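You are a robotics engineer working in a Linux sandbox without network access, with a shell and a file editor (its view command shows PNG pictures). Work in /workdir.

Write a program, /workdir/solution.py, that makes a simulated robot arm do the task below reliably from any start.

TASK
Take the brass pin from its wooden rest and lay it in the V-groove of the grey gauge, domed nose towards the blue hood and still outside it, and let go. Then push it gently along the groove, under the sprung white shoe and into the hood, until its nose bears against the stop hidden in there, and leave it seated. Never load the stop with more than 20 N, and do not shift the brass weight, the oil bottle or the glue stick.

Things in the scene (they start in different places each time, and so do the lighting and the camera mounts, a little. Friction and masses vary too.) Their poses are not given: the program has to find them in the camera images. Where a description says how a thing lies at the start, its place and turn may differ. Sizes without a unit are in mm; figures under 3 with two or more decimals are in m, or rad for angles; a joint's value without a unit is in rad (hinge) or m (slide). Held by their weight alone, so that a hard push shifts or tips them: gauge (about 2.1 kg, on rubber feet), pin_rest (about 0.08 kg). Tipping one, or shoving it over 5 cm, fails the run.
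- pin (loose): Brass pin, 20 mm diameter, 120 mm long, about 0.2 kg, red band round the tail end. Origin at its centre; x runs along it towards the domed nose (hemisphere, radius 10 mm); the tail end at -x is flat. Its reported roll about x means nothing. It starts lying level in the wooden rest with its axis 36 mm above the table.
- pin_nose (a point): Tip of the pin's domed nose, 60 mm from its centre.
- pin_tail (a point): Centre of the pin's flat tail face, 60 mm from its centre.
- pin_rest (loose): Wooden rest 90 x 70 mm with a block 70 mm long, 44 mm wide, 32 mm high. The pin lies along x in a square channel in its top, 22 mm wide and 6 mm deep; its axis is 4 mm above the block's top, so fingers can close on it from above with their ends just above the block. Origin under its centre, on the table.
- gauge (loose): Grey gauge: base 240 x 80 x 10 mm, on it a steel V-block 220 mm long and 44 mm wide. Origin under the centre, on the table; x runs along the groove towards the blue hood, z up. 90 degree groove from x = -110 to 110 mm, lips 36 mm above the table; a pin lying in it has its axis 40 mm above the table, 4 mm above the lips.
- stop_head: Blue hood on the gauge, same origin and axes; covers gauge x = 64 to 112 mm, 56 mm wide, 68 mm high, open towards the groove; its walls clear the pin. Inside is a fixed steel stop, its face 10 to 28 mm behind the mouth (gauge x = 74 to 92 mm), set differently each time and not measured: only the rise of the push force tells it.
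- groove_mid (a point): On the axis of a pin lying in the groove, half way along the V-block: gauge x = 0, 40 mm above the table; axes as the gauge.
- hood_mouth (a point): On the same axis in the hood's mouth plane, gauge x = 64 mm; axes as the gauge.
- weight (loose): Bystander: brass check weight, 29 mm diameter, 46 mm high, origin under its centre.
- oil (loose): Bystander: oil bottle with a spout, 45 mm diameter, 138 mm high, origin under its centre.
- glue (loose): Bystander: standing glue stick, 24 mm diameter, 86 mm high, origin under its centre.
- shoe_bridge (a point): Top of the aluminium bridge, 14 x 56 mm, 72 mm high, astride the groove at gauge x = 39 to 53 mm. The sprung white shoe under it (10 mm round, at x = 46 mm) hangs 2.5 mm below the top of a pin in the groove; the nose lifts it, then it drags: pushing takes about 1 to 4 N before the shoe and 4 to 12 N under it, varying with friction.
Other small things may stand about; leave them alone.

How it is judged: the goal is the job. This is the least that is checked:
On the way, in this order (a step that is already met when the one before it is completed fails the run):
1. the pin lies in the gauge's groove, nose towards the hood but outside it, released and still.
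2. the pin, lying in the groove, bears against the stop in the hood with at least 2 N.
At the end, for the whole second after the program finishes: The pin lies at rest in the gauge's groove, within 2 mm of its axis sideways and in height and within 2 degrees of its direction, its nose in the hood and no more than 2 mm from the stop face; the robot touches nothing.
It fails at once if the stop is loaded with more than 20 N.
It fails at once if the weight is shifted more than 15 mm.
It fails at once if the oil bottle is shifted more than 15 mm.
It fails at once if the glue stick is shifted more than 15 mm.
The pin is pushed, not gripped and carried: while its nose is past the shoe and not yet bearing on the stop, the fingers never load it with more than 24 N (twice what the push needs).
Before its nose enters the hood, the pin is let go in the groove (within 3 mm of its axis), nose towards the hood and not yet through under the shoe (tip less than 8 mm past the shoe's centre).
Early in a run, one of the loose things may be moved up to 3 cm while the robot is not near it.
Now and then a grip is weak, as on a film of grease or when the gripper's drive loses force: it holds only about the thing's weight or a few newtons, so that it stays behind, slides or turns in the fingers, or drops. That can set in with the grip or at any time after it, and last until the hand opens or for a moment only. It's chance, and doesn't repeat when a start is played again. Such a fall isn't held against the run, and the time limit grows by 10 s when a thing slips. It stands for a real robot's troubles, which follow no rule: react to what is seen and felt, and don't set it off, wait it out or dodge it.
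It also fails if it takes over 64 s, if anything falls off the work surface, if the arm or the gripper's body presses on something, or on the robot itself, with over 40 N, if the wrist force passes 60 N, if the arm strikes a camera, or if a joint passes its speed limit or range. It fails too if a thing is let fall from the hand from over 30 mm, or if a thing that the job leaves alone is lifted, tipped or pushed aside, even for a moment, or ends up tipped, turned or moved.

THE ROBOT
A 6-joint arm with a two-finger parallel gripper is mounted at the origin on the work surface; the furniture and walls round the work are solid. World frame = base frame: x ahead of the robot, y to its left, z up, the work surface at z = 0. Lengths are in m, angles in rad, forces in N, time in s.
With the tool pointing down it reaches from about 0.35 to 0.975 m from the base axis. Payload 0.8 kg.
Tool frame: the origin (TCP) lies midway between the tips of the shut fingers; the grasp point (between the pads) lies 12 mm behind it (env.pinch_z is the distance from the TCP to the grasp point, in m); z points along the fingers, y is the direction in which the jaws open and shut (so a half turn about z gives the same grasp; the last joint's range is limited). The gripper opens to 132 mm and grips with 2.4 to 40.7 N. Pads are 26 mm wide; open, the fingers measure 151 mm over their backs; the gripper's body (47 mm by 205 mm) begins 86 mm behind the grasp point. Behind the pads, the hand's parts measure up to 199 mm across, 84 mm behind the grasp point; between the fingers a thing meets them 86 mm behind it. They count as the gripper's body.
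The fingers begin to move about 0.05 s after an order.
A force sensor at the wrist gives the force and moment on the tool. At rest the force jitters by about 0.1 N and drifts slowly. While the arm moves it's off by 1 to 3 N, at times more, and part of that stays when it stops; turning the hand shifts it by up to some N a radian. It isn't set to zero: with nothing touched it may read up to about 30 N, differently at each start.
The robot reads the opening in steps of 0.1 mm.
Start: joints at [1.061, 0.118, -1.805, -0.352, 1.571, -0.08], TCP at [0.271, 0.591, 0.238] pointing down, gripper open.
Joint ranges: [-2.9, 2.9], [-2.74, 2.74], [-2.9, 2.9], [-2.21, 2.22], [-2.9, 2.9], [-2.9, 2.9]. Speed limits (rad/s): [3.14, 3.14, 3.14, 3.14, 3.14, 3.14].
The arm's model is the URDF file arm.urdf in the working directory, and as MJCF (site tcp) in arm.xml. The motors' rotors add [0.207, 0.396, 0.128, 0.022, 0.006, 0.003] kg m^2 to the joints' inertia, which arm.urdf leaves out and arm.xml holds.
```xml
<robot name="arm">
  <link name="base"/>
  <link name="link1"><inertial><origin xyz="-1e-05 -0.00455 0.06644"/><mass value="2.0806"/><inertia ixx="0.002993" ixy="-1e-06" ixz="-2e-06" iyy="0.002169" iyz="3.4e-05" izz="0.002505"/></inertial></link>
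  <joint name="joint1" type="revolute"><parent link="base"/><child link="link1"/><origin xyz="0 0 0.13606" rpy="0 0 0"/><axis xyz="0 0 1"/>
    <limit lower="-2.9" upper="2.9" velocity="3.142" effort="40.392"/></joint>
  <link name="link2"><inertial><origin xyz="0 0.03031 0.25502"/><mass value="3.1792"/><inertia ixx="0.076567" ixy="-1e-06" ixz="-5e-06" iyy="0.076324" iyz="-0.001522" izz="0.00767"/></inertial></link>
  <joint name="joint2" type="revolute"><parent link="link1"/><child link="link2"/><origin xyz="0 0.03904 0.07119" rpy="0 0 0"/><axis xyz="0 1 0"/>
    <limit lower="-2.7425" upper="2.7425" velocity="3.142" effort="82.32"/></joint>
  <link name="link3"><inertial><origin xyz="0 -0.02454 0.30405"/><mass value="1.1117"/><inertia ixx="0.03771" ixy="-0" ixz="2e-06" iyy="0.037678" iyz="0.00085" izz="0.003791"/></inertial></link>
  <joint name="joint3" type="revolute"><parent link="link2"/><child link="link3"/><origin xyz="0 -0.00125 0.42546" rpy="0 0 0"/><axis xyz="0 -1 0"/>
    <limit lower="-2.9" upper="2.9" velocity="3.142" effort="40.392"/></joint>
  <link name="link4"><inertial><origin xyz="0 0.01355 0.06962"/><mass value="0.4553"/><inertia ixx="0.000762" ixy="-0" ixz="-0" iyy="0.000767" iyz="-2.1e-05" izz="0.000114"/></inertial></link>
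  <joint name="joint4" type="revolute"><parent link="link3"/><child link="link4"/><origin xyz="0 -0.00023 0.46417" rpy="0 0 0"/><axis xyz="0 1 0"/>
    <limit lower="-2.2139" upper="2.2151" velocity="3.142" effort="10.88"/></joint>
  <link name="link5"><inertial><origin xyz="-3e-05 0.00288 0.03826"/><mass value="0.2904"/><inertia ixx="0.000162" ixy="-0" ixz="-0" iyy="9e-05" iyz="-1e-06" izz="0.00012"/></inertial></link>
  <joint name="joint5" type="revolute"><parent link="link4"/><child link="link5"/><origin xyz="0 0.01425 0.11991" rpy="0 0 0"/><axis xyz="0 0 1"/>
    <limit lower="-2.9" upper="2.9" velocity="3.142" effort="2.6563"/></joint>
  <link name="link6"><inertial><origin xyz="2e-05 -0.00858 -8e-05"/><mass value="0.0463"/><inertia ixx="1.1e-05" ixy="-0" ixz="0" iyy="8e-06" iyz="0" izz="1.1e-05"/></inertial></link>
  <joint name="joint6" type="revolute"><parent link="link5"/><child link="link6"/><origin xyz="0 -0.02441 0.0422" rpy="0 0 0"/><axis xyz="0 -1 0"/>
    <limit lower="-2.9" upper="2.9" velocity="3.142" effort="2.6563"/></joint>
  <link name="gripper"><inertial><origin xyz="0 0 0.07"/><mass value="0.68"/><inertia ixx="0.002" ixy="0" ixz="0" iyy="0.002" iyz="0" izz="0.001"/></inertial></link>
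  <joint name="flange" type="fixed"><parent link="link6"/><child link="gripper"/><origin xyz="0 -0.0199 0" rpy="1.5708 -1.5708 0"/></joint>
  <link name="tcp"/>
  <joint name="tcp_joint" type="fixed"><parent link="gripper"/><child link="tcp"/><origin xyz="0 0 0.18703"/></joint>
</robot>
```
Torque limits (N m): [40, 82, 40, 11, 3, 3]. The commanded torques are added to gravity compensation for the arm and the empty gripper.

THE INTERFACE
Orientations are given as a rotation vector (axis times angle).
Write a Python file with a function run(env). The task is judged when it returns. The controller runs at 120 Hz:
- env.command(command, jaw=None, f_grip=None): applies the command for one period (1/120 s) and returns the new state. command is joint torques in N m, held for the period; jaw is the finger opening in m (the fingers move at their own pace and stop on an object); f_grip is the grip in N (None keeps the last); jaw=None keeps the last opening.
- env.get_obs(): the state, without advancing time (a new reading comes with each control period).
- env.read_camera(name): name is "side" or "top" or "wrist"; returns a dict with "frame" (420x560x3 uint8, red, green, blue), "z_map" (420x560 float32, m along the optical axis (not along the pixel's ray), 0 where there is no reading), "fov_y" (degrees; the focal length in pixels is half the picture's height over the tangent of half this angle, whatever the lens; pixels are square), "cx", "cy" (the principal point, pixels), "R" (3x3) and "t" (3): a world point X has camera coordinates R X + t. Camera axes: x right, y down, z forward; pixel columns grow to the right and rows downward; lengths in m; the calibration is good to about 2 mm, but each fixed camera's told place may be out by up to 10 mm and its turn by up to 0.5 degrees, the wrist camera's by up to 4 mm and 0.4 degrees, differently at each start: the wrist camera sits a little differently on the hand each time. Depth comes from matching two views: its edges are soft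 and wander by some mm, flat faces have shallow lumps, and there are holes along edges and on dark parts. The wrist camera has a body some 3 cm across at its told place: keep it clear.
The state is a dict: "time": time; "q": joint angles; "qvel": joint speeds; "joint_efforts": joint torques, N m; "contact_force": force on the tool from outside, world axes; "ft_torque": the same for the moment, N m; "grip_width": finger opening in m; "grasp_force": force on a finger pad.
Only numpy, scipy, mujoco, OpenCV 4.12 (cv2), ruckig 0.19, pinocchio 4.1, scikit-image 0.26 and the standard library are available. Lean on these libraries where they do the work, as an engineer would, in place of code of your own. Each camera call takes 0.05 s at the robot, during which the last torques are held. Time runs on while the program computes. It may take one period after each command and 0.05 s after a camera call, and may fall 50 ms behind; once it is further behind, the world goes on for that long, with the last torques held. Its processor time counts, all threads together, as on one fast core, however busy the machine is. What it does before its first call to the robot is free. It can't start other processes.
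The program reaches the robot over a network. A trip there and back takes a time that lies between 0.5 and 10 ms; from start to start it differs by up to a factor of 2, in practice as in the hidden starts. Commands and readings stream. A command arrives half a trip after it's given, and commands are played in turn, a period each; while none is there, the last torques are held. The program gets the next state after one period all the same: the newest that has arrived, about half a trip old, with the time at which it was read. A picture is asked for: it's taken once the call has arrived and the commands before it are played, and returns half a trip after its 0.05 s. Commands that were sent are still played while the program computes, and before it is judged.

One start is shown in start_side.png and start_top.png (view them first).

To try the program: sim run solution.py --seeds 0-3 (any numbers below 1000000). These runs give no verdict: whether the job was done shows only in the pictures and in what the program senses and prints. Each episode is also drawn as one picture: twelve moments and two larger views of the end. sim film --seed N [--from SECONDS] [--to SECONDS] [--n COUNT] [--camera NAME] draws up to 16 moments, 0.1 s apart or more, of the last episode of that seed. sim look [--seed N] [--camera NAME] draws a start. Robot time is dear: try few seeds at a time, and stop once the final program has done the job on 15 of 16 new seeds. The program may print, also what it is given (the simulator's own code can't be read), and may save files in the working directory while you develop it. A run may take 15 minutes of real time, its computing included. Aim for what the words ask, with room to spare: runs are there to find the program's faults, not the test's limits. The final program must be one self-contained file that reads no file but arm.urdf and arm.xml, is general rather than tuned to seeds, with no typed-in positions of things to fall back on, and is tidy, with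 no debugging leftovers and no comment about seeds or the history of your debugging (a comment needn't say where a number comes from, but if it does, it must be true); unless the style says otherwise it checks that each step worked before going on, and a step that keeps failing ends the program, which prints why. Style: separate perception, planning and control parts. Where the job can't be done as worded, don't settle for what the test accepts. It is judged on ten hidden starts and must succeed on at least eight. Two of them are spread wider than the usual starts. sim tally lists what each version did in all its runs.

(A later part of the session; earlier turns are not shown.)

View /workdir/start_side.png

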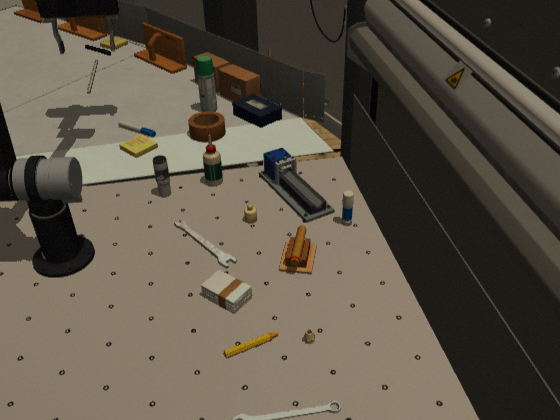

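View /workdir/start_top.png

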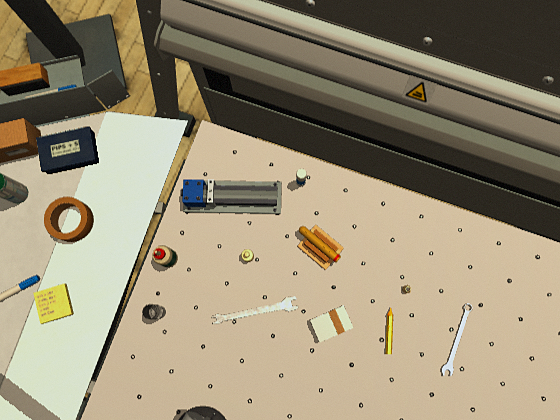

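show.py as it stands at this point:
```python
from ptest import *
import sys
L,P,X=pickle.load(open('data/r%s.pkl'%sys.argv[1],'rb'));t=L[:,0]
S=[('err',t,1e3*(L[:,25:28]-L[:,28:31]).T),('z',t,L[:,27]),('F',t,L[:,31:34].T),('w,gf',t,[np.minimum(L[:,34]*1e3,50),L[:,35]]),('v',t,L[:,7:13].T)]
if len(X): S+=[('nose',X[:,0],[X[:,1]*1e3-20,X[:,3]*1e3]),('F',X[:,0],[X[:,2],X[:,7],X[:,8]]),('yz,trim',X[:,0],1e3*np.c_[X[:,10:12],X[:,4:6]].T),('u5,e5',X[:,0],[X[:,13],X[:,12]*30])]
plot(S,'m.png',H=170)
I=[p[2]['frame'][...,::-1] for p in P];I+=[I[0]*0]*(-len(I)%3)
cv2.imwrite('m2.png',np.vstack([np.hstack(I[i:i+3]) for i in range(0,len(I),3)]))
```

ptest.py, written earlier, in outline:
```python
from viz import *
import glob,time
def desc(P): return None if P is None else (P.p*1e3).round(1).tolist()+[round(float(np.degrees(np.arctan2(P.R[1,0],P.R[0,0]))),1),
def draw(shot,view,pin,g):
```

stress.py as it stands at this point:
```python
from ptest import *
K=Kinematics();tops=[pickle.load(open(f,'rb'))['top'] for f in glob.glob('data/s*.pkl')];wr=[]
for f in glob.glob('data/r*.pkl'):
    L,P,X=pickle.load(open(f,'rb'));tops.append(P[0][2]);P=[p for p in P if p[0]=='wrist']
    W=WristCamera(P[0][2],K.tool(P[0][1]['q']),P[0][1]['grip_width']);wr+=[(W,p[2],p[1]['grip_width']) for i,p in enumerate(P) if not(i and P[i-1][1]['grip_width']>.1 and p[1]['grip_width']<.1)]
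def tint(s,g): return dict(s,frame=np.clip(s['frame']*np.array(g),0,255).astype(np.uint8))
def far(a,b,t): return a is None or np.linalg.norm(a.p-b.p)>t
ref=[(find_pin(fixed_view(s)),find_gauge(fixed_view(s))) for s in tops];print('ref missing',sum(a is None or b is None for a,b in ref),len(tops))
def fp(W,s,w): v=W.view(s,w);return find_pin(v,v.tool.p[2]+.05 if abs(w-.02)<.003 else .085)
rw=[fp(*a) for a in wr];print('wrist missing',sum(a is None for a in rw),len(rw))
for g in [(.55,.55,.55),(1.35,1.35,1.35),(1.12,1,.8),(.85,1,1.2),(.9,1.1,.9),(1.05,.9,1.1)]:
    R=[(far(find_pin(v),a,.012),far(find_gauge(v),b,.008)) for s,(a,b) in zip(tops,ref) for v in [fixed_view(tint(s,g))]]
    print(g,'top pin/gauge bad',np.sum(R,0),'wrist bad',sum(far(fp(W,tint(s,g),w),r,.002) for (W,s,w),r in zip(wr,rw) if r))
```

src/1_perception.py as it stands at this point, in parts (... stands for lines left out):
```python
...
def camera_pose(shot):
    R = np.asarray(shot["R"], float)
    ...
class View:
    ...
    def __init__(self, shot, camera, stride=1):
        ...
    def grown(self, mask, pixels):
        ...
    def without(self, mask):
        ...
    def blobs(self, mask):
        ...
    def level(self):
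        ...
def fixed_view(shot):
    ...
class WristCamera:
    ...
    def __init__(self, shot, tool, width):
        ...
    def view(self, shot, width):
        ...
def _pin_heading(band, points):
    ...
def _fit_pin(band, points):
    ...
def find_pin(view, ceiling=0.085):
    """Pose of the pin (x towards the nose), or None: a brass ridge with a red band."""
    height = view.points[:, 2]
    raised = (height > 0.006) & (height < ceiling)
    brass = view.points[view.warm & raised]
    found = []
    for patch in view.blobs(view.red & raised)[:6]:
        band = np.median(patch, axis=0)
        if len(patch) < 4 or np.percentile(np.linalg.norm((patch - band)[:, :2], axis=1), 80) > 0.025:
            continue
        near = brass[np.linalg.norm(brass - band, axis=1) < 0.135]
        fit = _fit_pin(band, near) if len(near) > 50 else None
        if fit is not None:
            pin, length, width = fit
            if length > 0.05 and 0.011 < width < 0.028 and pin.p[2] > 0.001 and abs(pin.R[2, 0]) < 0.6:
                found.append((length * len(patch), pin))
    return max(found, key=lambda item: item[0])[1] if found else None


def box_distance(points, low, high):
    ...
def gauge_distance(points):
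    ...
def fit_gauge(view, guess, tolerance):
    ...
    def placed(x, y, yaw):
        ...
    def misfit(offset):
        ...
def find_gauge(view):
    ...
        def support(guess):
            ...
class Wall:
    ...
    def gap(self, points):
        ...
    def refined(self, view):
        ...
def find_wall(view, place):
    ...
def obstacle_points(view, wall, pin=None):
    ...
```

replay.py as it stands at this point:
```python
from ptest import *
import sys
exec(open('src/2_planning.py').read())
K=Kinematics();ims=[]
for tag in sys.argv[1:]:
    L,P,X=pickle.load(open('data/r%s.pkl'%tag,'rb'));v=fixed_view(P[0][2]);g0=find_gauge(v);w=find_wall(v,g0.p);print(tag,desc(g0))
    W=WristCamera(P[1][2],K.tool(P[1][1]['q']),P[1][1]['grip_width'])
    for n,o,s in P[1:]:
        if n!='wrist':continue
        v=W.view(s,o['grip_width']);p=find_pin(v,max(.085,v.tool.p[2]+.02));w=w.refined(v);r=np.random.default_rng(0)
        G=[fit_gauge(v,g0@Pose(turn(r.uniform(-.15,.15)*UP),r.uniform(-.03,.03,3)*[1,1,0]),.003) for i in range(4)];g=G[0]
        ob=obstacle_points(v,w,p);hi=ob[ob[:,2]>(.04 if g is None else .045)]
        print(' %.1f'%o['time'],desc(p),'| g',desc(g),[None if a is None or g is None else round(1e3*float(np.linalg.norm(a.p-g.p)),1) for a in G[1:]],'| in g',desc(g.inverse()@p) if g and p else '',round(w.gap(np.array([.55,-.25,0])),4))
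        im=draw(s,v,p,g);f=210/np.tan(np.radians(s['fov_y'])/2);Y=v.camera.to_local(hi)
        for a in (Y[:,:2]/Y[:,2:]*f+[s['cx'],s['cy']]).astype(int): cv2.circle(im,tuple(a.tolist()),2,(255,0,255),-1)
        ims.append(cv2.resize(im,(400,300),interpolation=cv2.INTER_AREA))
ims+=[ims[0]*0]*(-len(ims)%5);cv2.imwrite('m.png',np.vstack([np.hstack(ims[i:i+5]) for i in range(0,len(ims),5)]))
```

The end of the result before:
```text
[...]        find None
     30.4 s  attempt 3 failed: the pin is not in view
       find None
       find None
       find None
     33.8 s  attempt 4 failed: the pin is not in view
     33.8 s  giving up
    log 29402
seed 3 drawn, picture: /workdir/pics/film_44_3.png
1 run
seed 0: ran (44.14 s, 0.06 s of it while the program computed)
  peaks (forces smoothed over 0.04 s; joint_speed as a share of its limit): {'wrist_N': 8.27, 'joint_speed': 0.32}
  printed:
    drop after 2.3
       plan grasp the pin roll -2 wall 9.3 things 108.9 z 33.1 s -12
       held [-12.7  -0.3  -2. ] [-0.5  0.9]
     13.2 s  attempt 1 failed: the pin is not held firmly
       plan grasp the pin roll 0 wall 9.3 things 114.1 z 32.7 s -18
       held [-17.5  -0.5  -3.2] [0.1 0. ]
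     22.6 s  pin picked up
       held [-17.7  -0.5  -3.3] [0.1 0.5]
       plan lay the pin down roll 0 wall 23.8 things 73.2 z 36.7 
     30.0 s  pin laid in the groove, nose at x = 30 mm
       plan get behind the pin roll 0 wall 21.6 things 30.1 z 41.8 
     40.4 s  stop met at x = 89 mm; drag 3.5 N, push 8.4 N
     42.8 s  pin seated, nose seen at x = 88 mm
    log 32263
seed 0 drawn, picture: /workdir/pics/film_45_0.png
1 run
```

```bash
cd /workdir; python show.py 29402
```

View /workdir/m2.png

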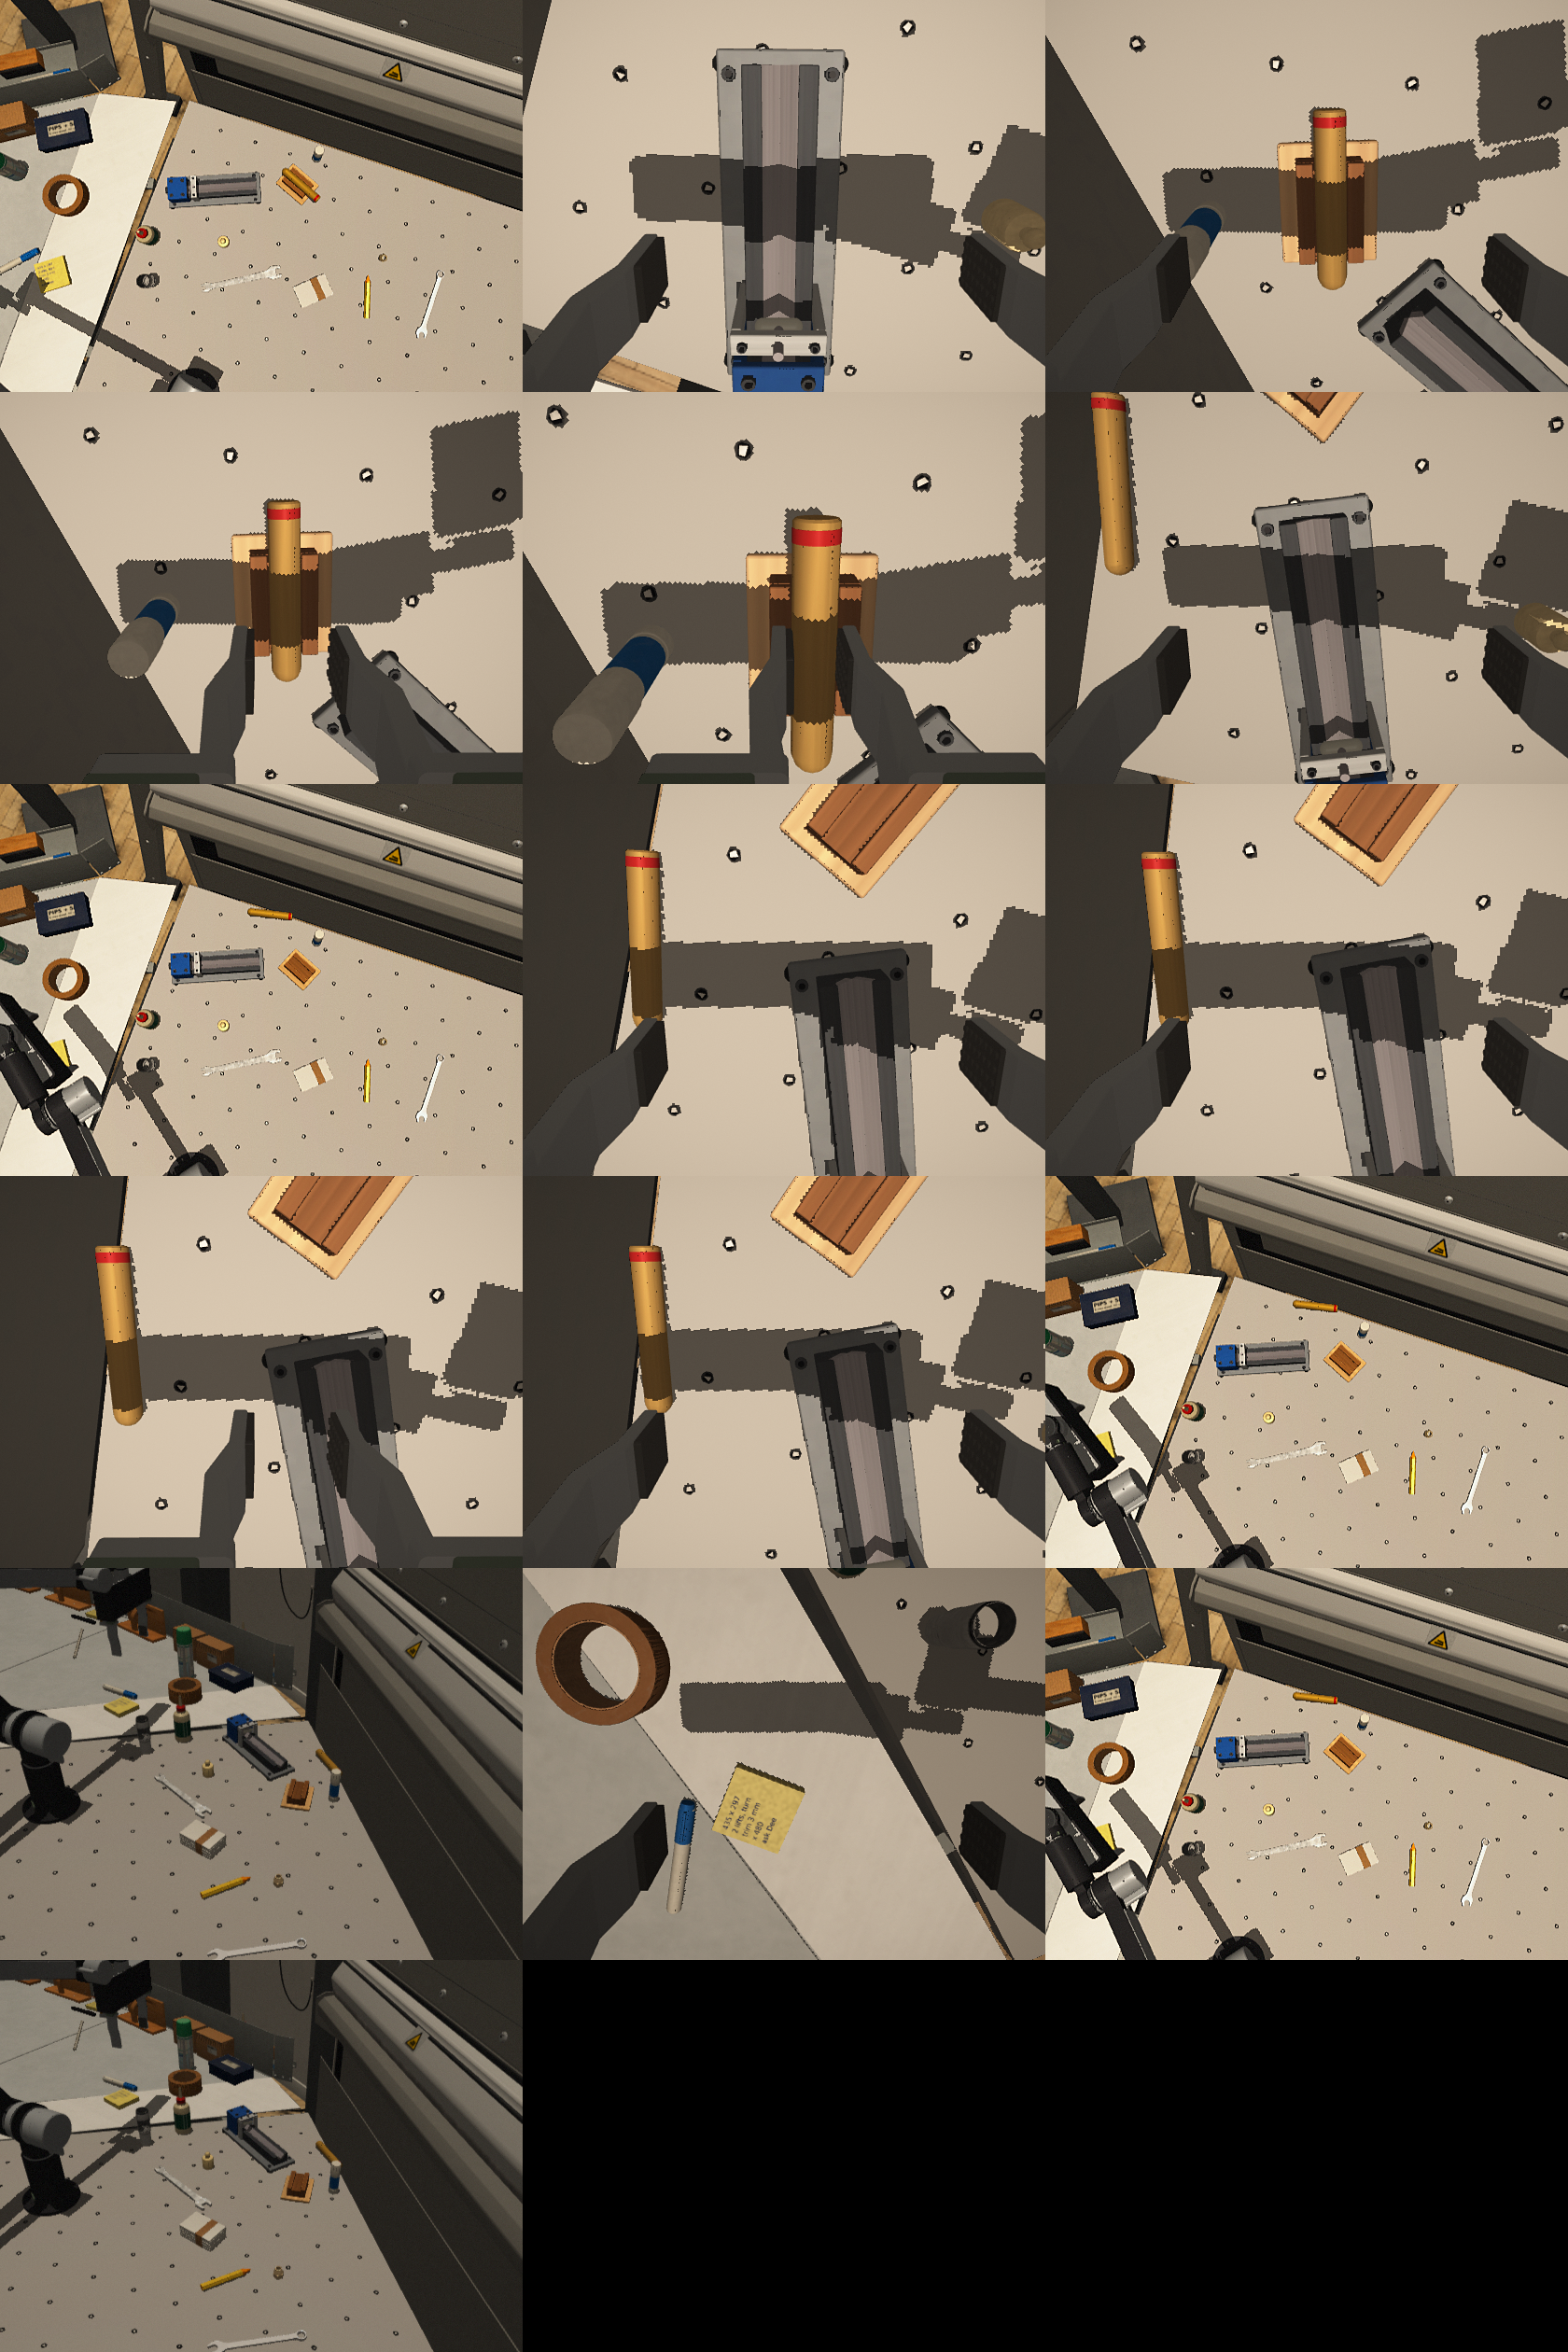

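```bash
cd /workdir; cat > t2.py <<'E'
from ptest import *
import ptest
L,P,X=pickle.load(open('data/r29402.pkl','rb'))
for n,o,s in P[5:]:
    if n!='top':continue
    view=fixed_view(s);h=view.points[:,2];raised=(h>.002)&(h<.085);brass=view.points[view.warm&raised];print(n,desc(find_pin(view)))
    for p in view.blobs(view.red&raised)[:6]:
        b=np.median(p,0);near=brass[np.linalg.norm(brass-b,axis=1)<.135];f=ptest._fit_pin(b,near) if len(near)>50 else None
        print('  ',len(p),b,f and (desc(f[0]),np.round(f[1:],4)))
E
python t2.py; sed -i 's/raised = (height > 0.006)/raised = (height > 0.002)/; s/0.011 < width < 0.028 and pin.p\[2\] > 0.001/0.010 < width < 0.028 and pin.p[2] > -0.003/' src/1_perception.py; python t2.py | grep top; OMP_NUM_THREADS=1 python stress.py
```

```text
top [668.4, -200.1, 6.9, 85.4, -6.7]
   8 [ 0.6703 -0.2513  0.0079] ([668.4, -200.2, 6.5, 85.4, -6.7], array([0.1113, 0.0131]))
   3 [0.4064 0.1204 0.0788] None
   3 [0.3942 0.1275 0.0689] None
top None
   8 [ 0.6684 -0.2506  0.0083] ([667.2, -198.6, 4.6, 88.9, -4.4], array([0.111 , 0.0104]))
   3 [0.406  0.1259 0.061 ] None
   3 [0.3925 0.1279 0.0703] None
top None
   7 [ 0.671  -0.2515  0.0074] ([667.7, -198.5, 8.9, 89.5, 0.5], array([0.1129, 0.0104]))
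   3 [0.4064 0.1193 0.0758] None
   2 [0.394  0.1265 0.0685] None
top [668.4, -200.2, 6.5, 85.4, -6.7]
top [667.2, -198.6, 4.6, 88.9, -4.4]
top [667.7, -198.5, 8.9, 89.5, 0.5]
ref missing 0 30
wrist missing 9 104
(0.55, 0.55, 0.55) top pin/gauge bad [0 0] wrist bad 0
(1.35, 1.35, 1.35) top pin/gauge bad [0 0] wrist bad 0
(1.12, 1, 0.8) top pin/gauge bad [0 0] wrist bad 7
(0.85, 1, 1.2) top pin/gauge bad [0 0] wrist bad 0
(0.9, 1.1, 0.9) top pin/gauge bad [0 0] wrist bad 0
(1.05, 0.9, 1.1) top pin/gauge bad [0 0] wrist bad 0
```

```bash
cd /workdir; sed -i 's/raised = (height > 0.002)/raised = (height > 0.004)/; s/0.010 < width < 0.028/0.008 < width < 0.028/' src/1_perception.py; python t2.py | grep top; OMP_NUM_THREADS=1 python stress.py; sh build.sh; awk 'length>120' solution.py; sim run solution.py --seeds 100-107
```

```text
top [669.0, -200.1, 6.4, 85.4, -6.4]
top [667.2, -198.6, 4.7, 88.9, -4.3]
top [667.7, -198.6, 8.9, 89.5, 0.5]
ref missing 0 30
wrist missing 9 104
(0.55, 0.55, 0.55) top pin/gauge bad [0 0] wrist bad 0
(1.35, 1.35, 1.35) top pin/gauge bad [0 0] wrist bad 0
(1.12, 1, 0.8) top pin/gauge bad [0 0] wrist bad 7
(0.85, 1, 1.2) top pin/gauge bad [0 0] wrist bad 0
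(0.9, 1.1, 0.9) top pin/gauge bad [0 0] wrist bad 0
(1.05, 0.9, 1.1) top pin/gauge bad [0 0] wrist bad 0
seed 100: ran (33.98 s, 0.08 s of it while the program computed)
  peaks (forces smoothed over 0.04 s; joint_speed as a share of its limit): {'wrist_N': 8.0, 'joint_speed': 0.35}
  printed:
     12.6 s  pin picked up
     20.0 s  pin laid in the groove, nose at x = 30 mm
     30.3 s  stop met at x = 92 mm; drag 3.0 N, push 7.9 N
     32.6 s  pin seated, nose seen at x = 91 mm
seed 101: ran (32.31 s, 0.08 s of it while the program computed)
  peaks (forces smoothed over 0.04 s; joint_speed as a share of its limit): {'wrist_N': 8.42, 'joint_speed': 0.34}
  printed:
     11.7 s  pin picked up
     18.8 s  pin laid in the groove, nose at x = 29 mm
     28.7 s  stop met at x = 80 mm; drag 3.5 N, push 8.4 N
     30.9 s  pin seated, nose seen at x = 78 mm
seed 102: ran (34.59 s, 0.11 s of it while the program computed)
  peaks (forces smoothed over 0.04 s; joint_speed as a share of its limit): {'wrist_N': 7.26, 'joint_speed': 0.31}
  printed:
     13.3 s  pin picked up
     21.1 s  pin laid in the groove, nose at x = 30 mm
     30.9 s  stop met at x = 87 mm; drag 2.5 N, push 7.4 N
     33.2 s  pin seated, nose seen at x = 86 mm
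seed 103: ran (32.7 s, 0.08 s of it while the program computed)
  peaks (forces smoothed over 0.04 s; joint_speed as a share of its limit): {'wrist_N': 7.2, 'joint_speed': 0.4}
  printed:
     11.9 s  pin picked up
     19.1 s  pin laid in the groove, nose at x = 29 mm
     29.1 s  stop met at x = 90 mm; drag 2.3 N, push 7.1 N
     31.3 s  pin seated, nose seen at x = 89 mm
seed 104: ran (33.22 s, 0.07 s of it while the program computed)
  peaks (forces smoothed over 0.04 s; joint_speed as a share of its limit): {'wrist_N': 7.41, 'joint_speed': 0.31}
  printed:
     12.7 s  pin picked up
     20.1 s  pin laid in the groove, nose at x = 30 mm
     29.5 s  stop met at x = 81 mm; drag 2.6 N, push 7.5 N
     31.9 s  pin seated, nose seen at x = 81 mm
seed 105: ran (31.97 s, 0.08 s of it while the program computed)
  peaks (forces smoothed over 0.04 s; joint_speed as a share of its limit): {'wrist_N': 8.2, 'joint_speed': 0.3}
  printed:
     11.6 s  pin picked up
     18.8 s  pin laid in the groove, nose at x = 30 mm
     28.2 s  stop met at x = 82 mm; drag 3.0 N, push 8.0 N
     30.6 s  pin seated, nose seen at x = 80 mm
seed 106: ran (33.07 s, 0.08 s of it while the program computed)
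  peaks (forces smoothed over 0.04 s; joint_speed as a share of its limit): {'wrist_N': 8.41, 'joint_speed': 0.34}
  printed:
     11.9 s  pin picked up
     19.3 s  pin laid in the groove, nose at x = 29 mm
     29.4 s  stop met at x = 91 mm; drag 3.0 N, push 7.9 N
     31.7 s  pin seated, nose seen at x = 90 mm
seed 107: ran (33.66 s, 0.09 s of it while the program computed)
  peaks (forces smoothed over 0.04 s; joint_speed as a share of its limit): {'wrist_N': 8.98, 'joint_speed': 0.41}
  printed:
     11.9 s  pin picked up
     19.9 s  pin laid in the groove, nose at x = 29 mm
     30.0 s  stop met at x = 84 mm; drag 3.7 N, push 8.6 N
     32.3 s  pin seated, nose seen at x = 82 mm
seed 100 drawn, picture: /workdir/pics/film_53_100.png
seed 101 drawn, picture: /workdir/pics/film_53_101.png
seed 102 drawn, picture: /workdir/pics/film_53_102.png
seed 103 drawn, picture: /workdir/pics/film_53_103.png
seed 104 drawn, picture: /workdir/pics/film_53_104.png
seed 105 drawn, picture: /workdir/pics/film_53_105.png
seed 106 drawn, picture: /workdir/pics/film_53_106.png
seed 107 drawn, picture: /workdir/pics/film_53_107.png
8 run
```

```bash
cd /workdir; sim run solution.py --seeds 108-115 | grep -v drawn; python - <<'E'
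import cv2,glob,numpy as np
I=[cv2.resize(cv2.imread(sorted(glob.glob(f'pics/film_*_{s}.png'))[-1])[675:],(640,240),interpolation=cv2.INTER_AREA) for s in range(100,116)]
I+=[I[0]*0]*2
cv2.imwrite('m.png',np.vstack([np.hstack(I[i:i+3]) for i in range(0,18,3)]))
E
```

View /workdir/m.png

```text
seed 108: ran (50.28 s, 0.08 s of it while the program computed)
  peaks (forces smoothed over 0.04 s; joint_speed as a share of its limit): {'wrist_N': 8.05, 'joint_speed': 0.33}
  printed:
     11.9 s  pin picked up
     14.5 s  attempt 1 failed: there is no room for the hand to lay the pin down
     30.1 s  pin picked up
     37.2 s  pin laid in the groove, nose at x = 29 mm
     46.6 s  stop met at x = 79 mm; drag 3.4 N, push 8.2 N
     48.9 s  pin seated, nose seen at x = 78 mm
seed 109: ran (32.46 s, 0.09 s of it while the program computed)
  peaks (forces smoothed over 0.04 s; joint_speed as a share of its limit): {'wrist_N': 7.32, 'joint_speed': 0.31}
  printed:
     11.9 s  pin picked up
     19.0 s  pin laid in the groove, nose at x = 30 mm
     28.8 s  stop met at x = 85 mm; drag 2.4 N, push 7.3 N
     31.1 s  pin seated, nose seen at x = 84 mm
seed 110: ran (32.97 s, 0.09 s of it while the program computed)
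  peaks (forces smoothed over 0.04 s; joint_speed as a share of its limit): {'wrist_N': 8.45, 'joint_speed': 0.37}
  printed:
     11.9 s  pin picked up
     19.5 s  pin laid in the groove, nose at x = 28 mm
     29.4 s  stop met at x = 79 mm; drag 3.5 N, push 8.4 N
     31.6 s  pin seated, nose seen at x = 77 mm
seed 111: ran (32.92 s, 0.08 s of it while the program computed)
  peaks (forces smoothed over 0.04 s; joint_speed as a share of its limit): {'wrist_N': 7.72, 'joint_speed': 0.32}
  printed:
     11.9 s  pin picked up
     19.3 s  pin laid in the groove, nose at x = 29 mm
     29.2 s  stop met at x = 89 mm; drag 2.9 N, push 7.8 N
     31.6 s  pin seated, nose seen at x = 87 mm
seed 112: ran (34.48 s, 0.06 s of it while the program computed)
  peaks (forces smoothed over 0.04 s; joint_speed as a share of its limit): {'wrist_N': 7.01, 'joint_speed': 0.29}
  printed:
     13.2 s  pin picked up
     21.0 s  pin laid in the groove, nose at x = 30 mm
     30.8 s  stop met at x = 77 mm; drag 2.4 N, push 7.4 N
     33.1 s  pin seated, nose seen at x = 75 mm
seed 113: ran (34.13 s, 0.08 s of it while the program computed)
  peaks (forces smoothed over 0.04 s; joint_speed as a share of its limit): {'wrist_N': 8.02, 'joint_speed': 0.33}
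  printed:
     11.9 s  pin picked up
     20.1 s  pin laid in the groove, nose at x = 29 mm
     30.4 s  stop met at x = 83 mm; drag 2.6 N, push 7.6 N
     32.8 s  pin seated, nose seen at x = 82 mm
seed 114: ran (43.08 s, 0.09 s of it while the program computed)
  peaks (forces smoothed over 0.04 s; joint_speed as a share of its limit): {'wrist_N': 7.62, 'joint_speed': 0.36}
  printed:
     11.8 s  attempt 1 failed: the pin is not held firmly
     22.1 s  pin picked up
     29.6 s  pin laid in the groove, nose at x = 28 mm
     39.5 s  stop met at x = 87 mm; drag 2.9 N, push 7.7 N
     41.7 s  pin seated, nose seen at x = 84 mm
seed 115: ran (32.47 s, 0.08 s of it while the program computed)
  peaks (forces smoothed over 0.04 s; joint_speed as a share of its limit): {'wrist_N': 7.55, 'joint_speed': 0.32}
  printed:
     11.6 s  pin picked up
     19.7 s  pin laid in the groove, nose at x = 28 mm
     28.8 s  stop met at x = 76 mm; drag 2.2 N, push 6.9 N
     31.1 s  pin seated, nose seen at x = 74 mm
8 run
```

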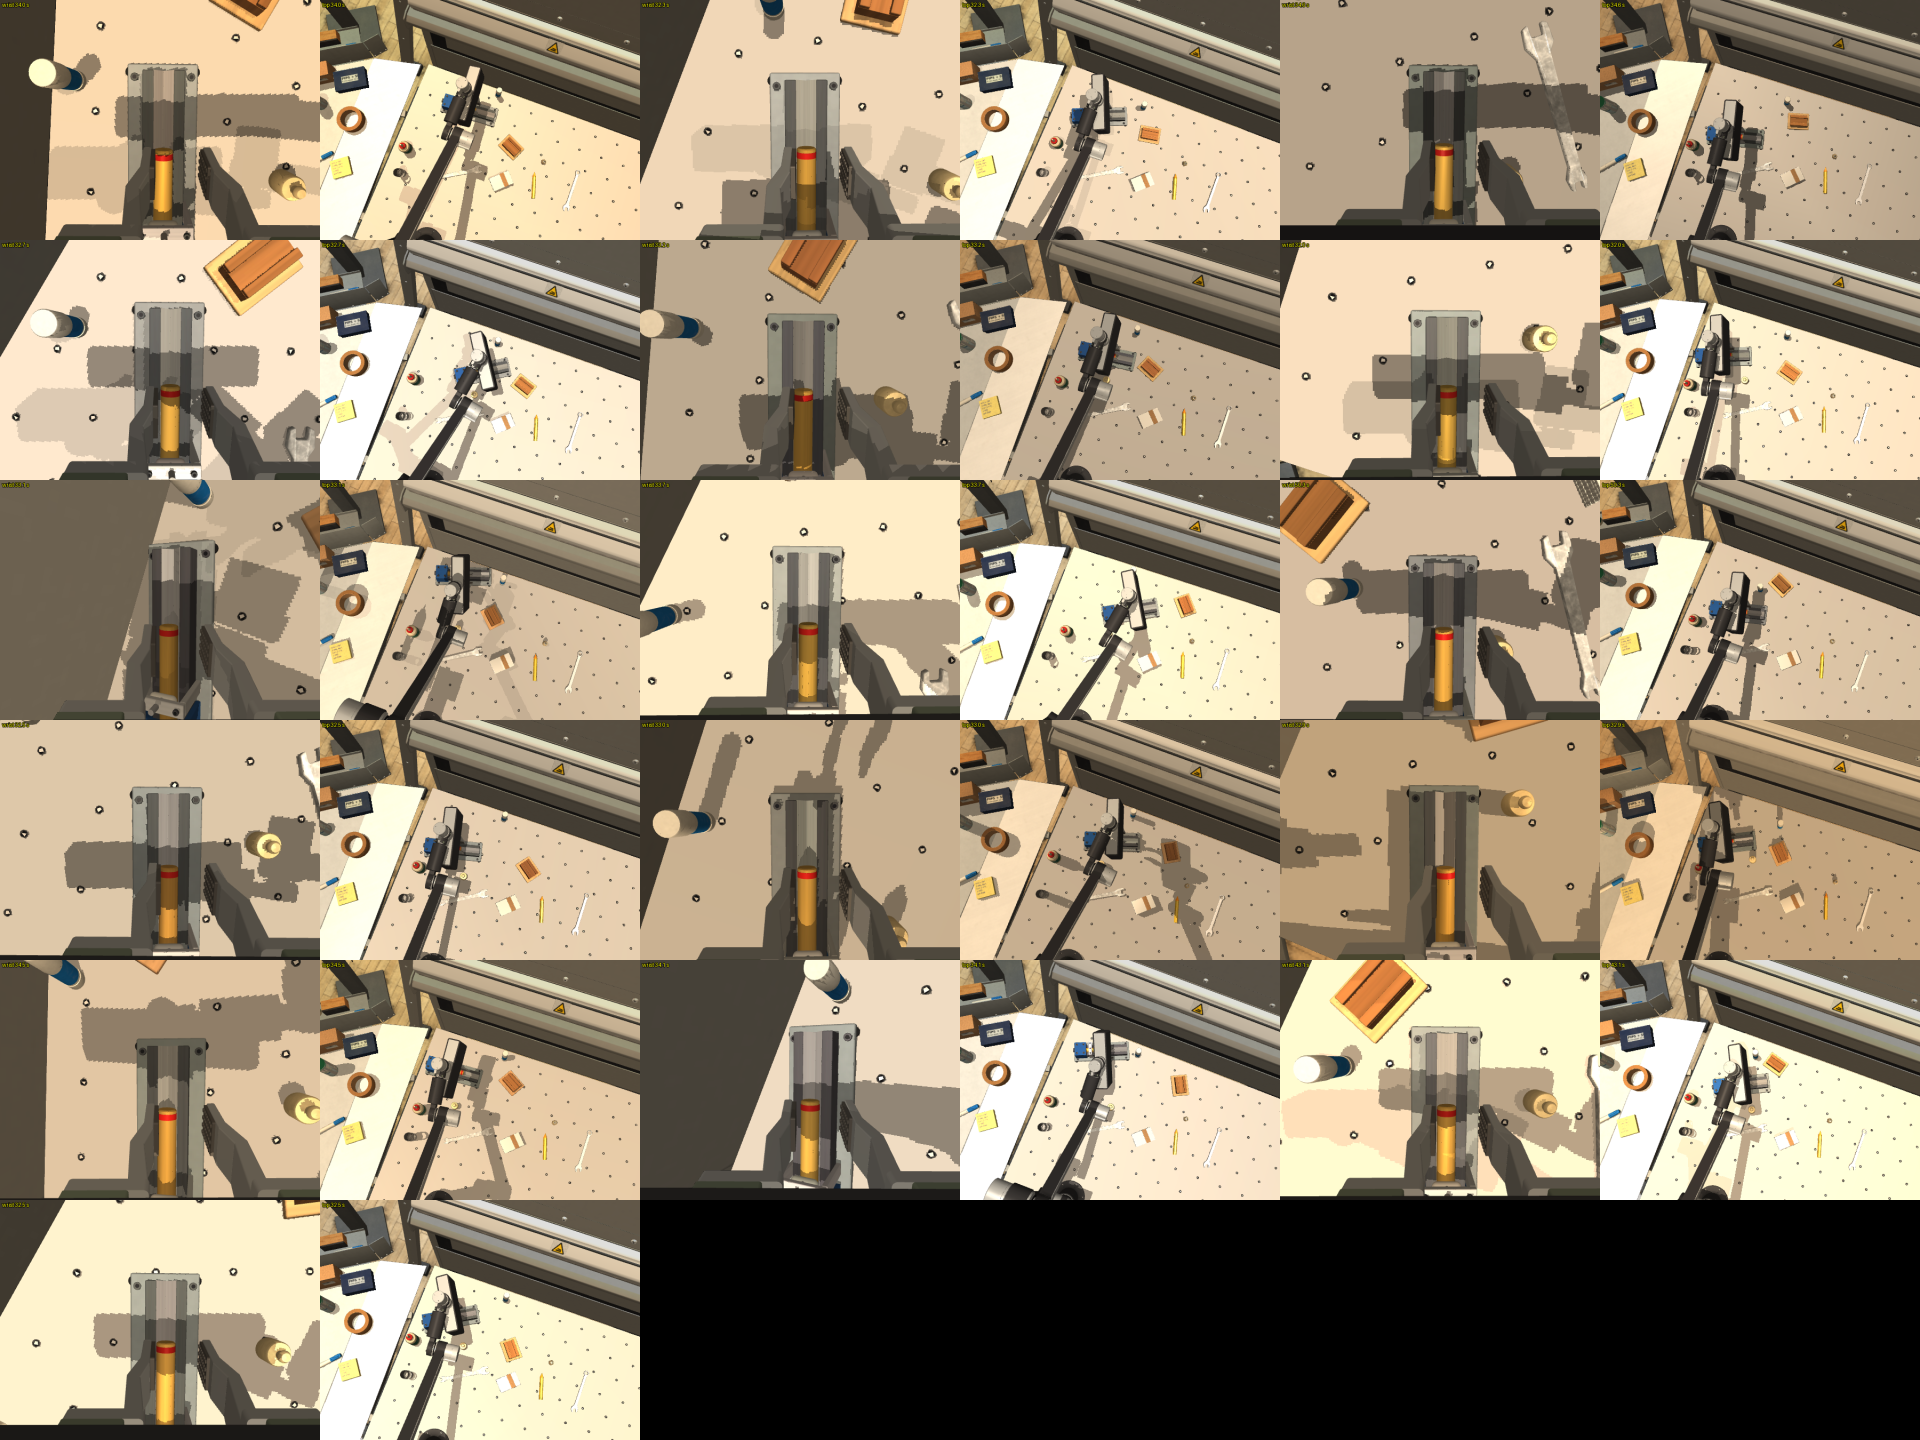

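```bash
cd /workdir; sim film --seed 114 --from 10 --to 14.5 --n 8 --camera wrist; sim film --seed 108 --from 13 --to 24 --n 8 --camera wrist; python - <<'E'
import cv2,glob,os,numpy as np
f=sorted(glob.glob('pics/part_*'),key=os.path.getmtime)[-2:];cv2.imwrite('m.png',np.vstack([cv2.imread(a) for a in f]))
from ptest import *
exec(open('src/2_planning.py').read())
L,P,X=pickle.load(open('data/r32855.pkl','rb'));K=Kinematics();t=fixed_view(P[0][2]);g=find_gauge(t);w=find_wall(t,g.p);W=WristCamera(P[1][2],K.tool(P[1][1]['q']),.132)
for n,o,s in P:
    if n=='wrist' and abs(o['time']-23.8)<.2:
        v=W.view(s,o['grip_width']);p=find_pin(v,.16);g=fit_gauge(v,g,.003);ob=g.to_local(obstacle_points(v,w,p));print(ob[(ob[:,2]>.038)&(ob[:,0]<.02)&(abs(ob[:,1])<.06)].round(3))
E
sim tally solution.py; grep -n -i -E "seed|debug|pickle|open\(" solution.py
```

View /workdir/m.png

```text
picture: /workdir/pics/part_2_114.png
picture: /workdir/pics/part_3_108.png
[[-0.035  0.021  0.039]
 [-0.057  0.014  0.038]
 [-0.049 -0.011  0.039]
 [-0.048 -0.009  0.038]
 [-0.068 -0.018  0.038]]
versions 1-4: 17 runs
version 5, dev.py: 3 runs, on seeds 0,5,7; peak wrist force 11 N, highest fall 19 mm, largest shift of a thing to be left alone 3 mm
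version 6, dev.py: 4 runs, on seeds 5,7,11-12; peak wrist force 4 N, highest fall 0 mm, largest shift of a thing to be left alone 0 mm
version 7, dev.py: 3 runs, on seeds 5,7,11; peak wrist force 10 N, highest fall 0 mm, largest shift of a thing to be left alone 2 mm
version 8, dev.py: 5 runs, on seeds 2,5,8,11,14; peak wrist force 8 N, highest fall 0 mm, largest shift of a thing to be left alone 3 mm
version 9, drop.py: 4 runs, on seeds 1,3-4,6; peak wrist force 9 N, highest fall 81 mm, largest shift of a thing to be left alone 17 mm
version 10, near.py: 1 runs, on seeds 11; peak wrist force 8 N, highest fall 0 mm, largest shift of a thing to be left alone 1 mm
version 11, drop.py: 4 runs, on seeds 4,9-10,12; peak wrist force 23 N, highest fall 53 mm, largest shift of a thing to be left alone 3 mm
version 12, flip.py: 1 runs, on seeds 13; peak wrist force 4 N, highest fall 0 mm, largest shift of a thing to be left alone 0 mm
version 13, flip.py: 1 runs, on seeds 13; peak wrist force 8 N, highest fall 0 mm, largest shift of a thing to be left alone 4 mm
version 14, lost.py: 1 runs, on seeds 3; peak wrist force 4 N, highest fall 45 mm, largest shift of a thing to be left alone 6 mm
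version 15, weak.py: 1 runs, on seeds 0; peak wrist force 8 N, highest fall 0 mm, largest shift of a thing to be left alone 2 mm
version 16, solution.py as it stands: 16 runs, on seeds 100-115; peak wrist force 9 N, highest fall 1 mm, largest shift of a thing to be left alone 2 mm
```

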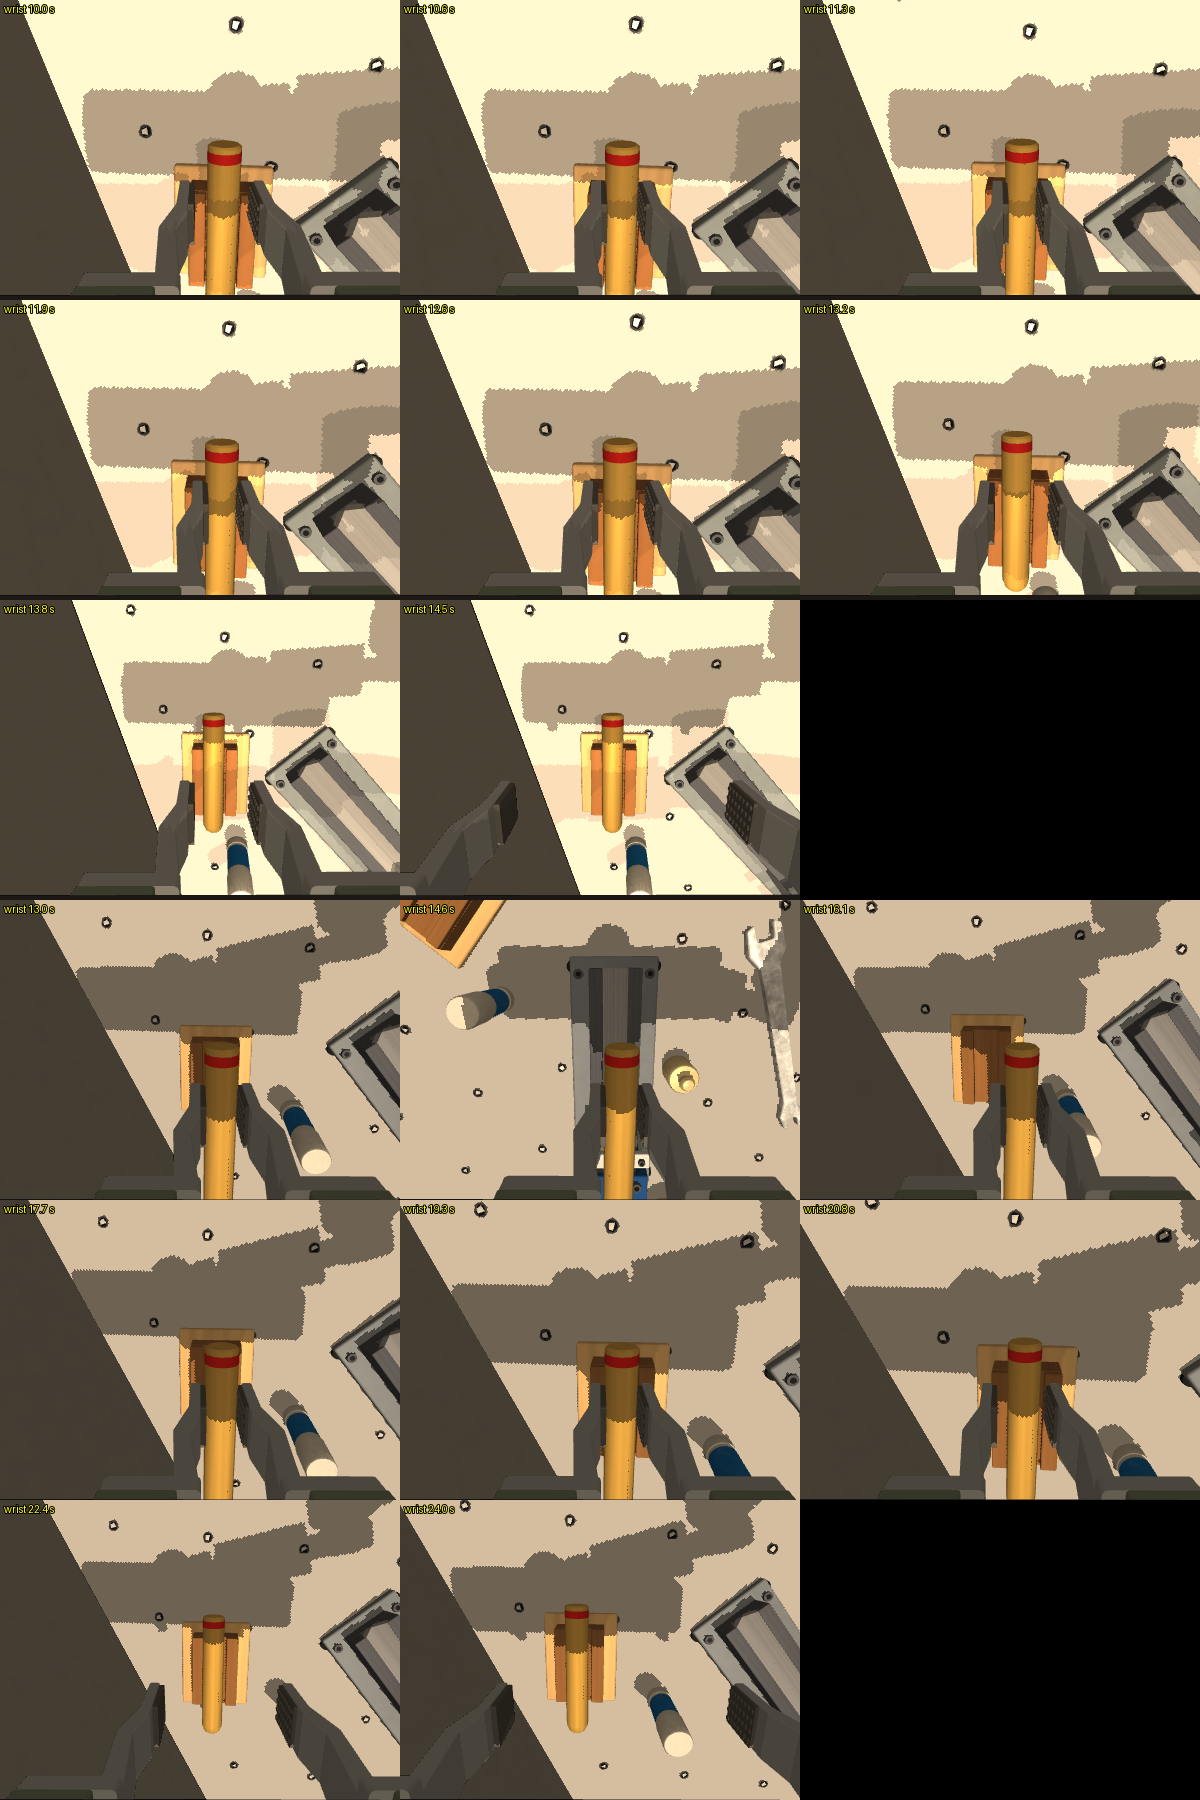

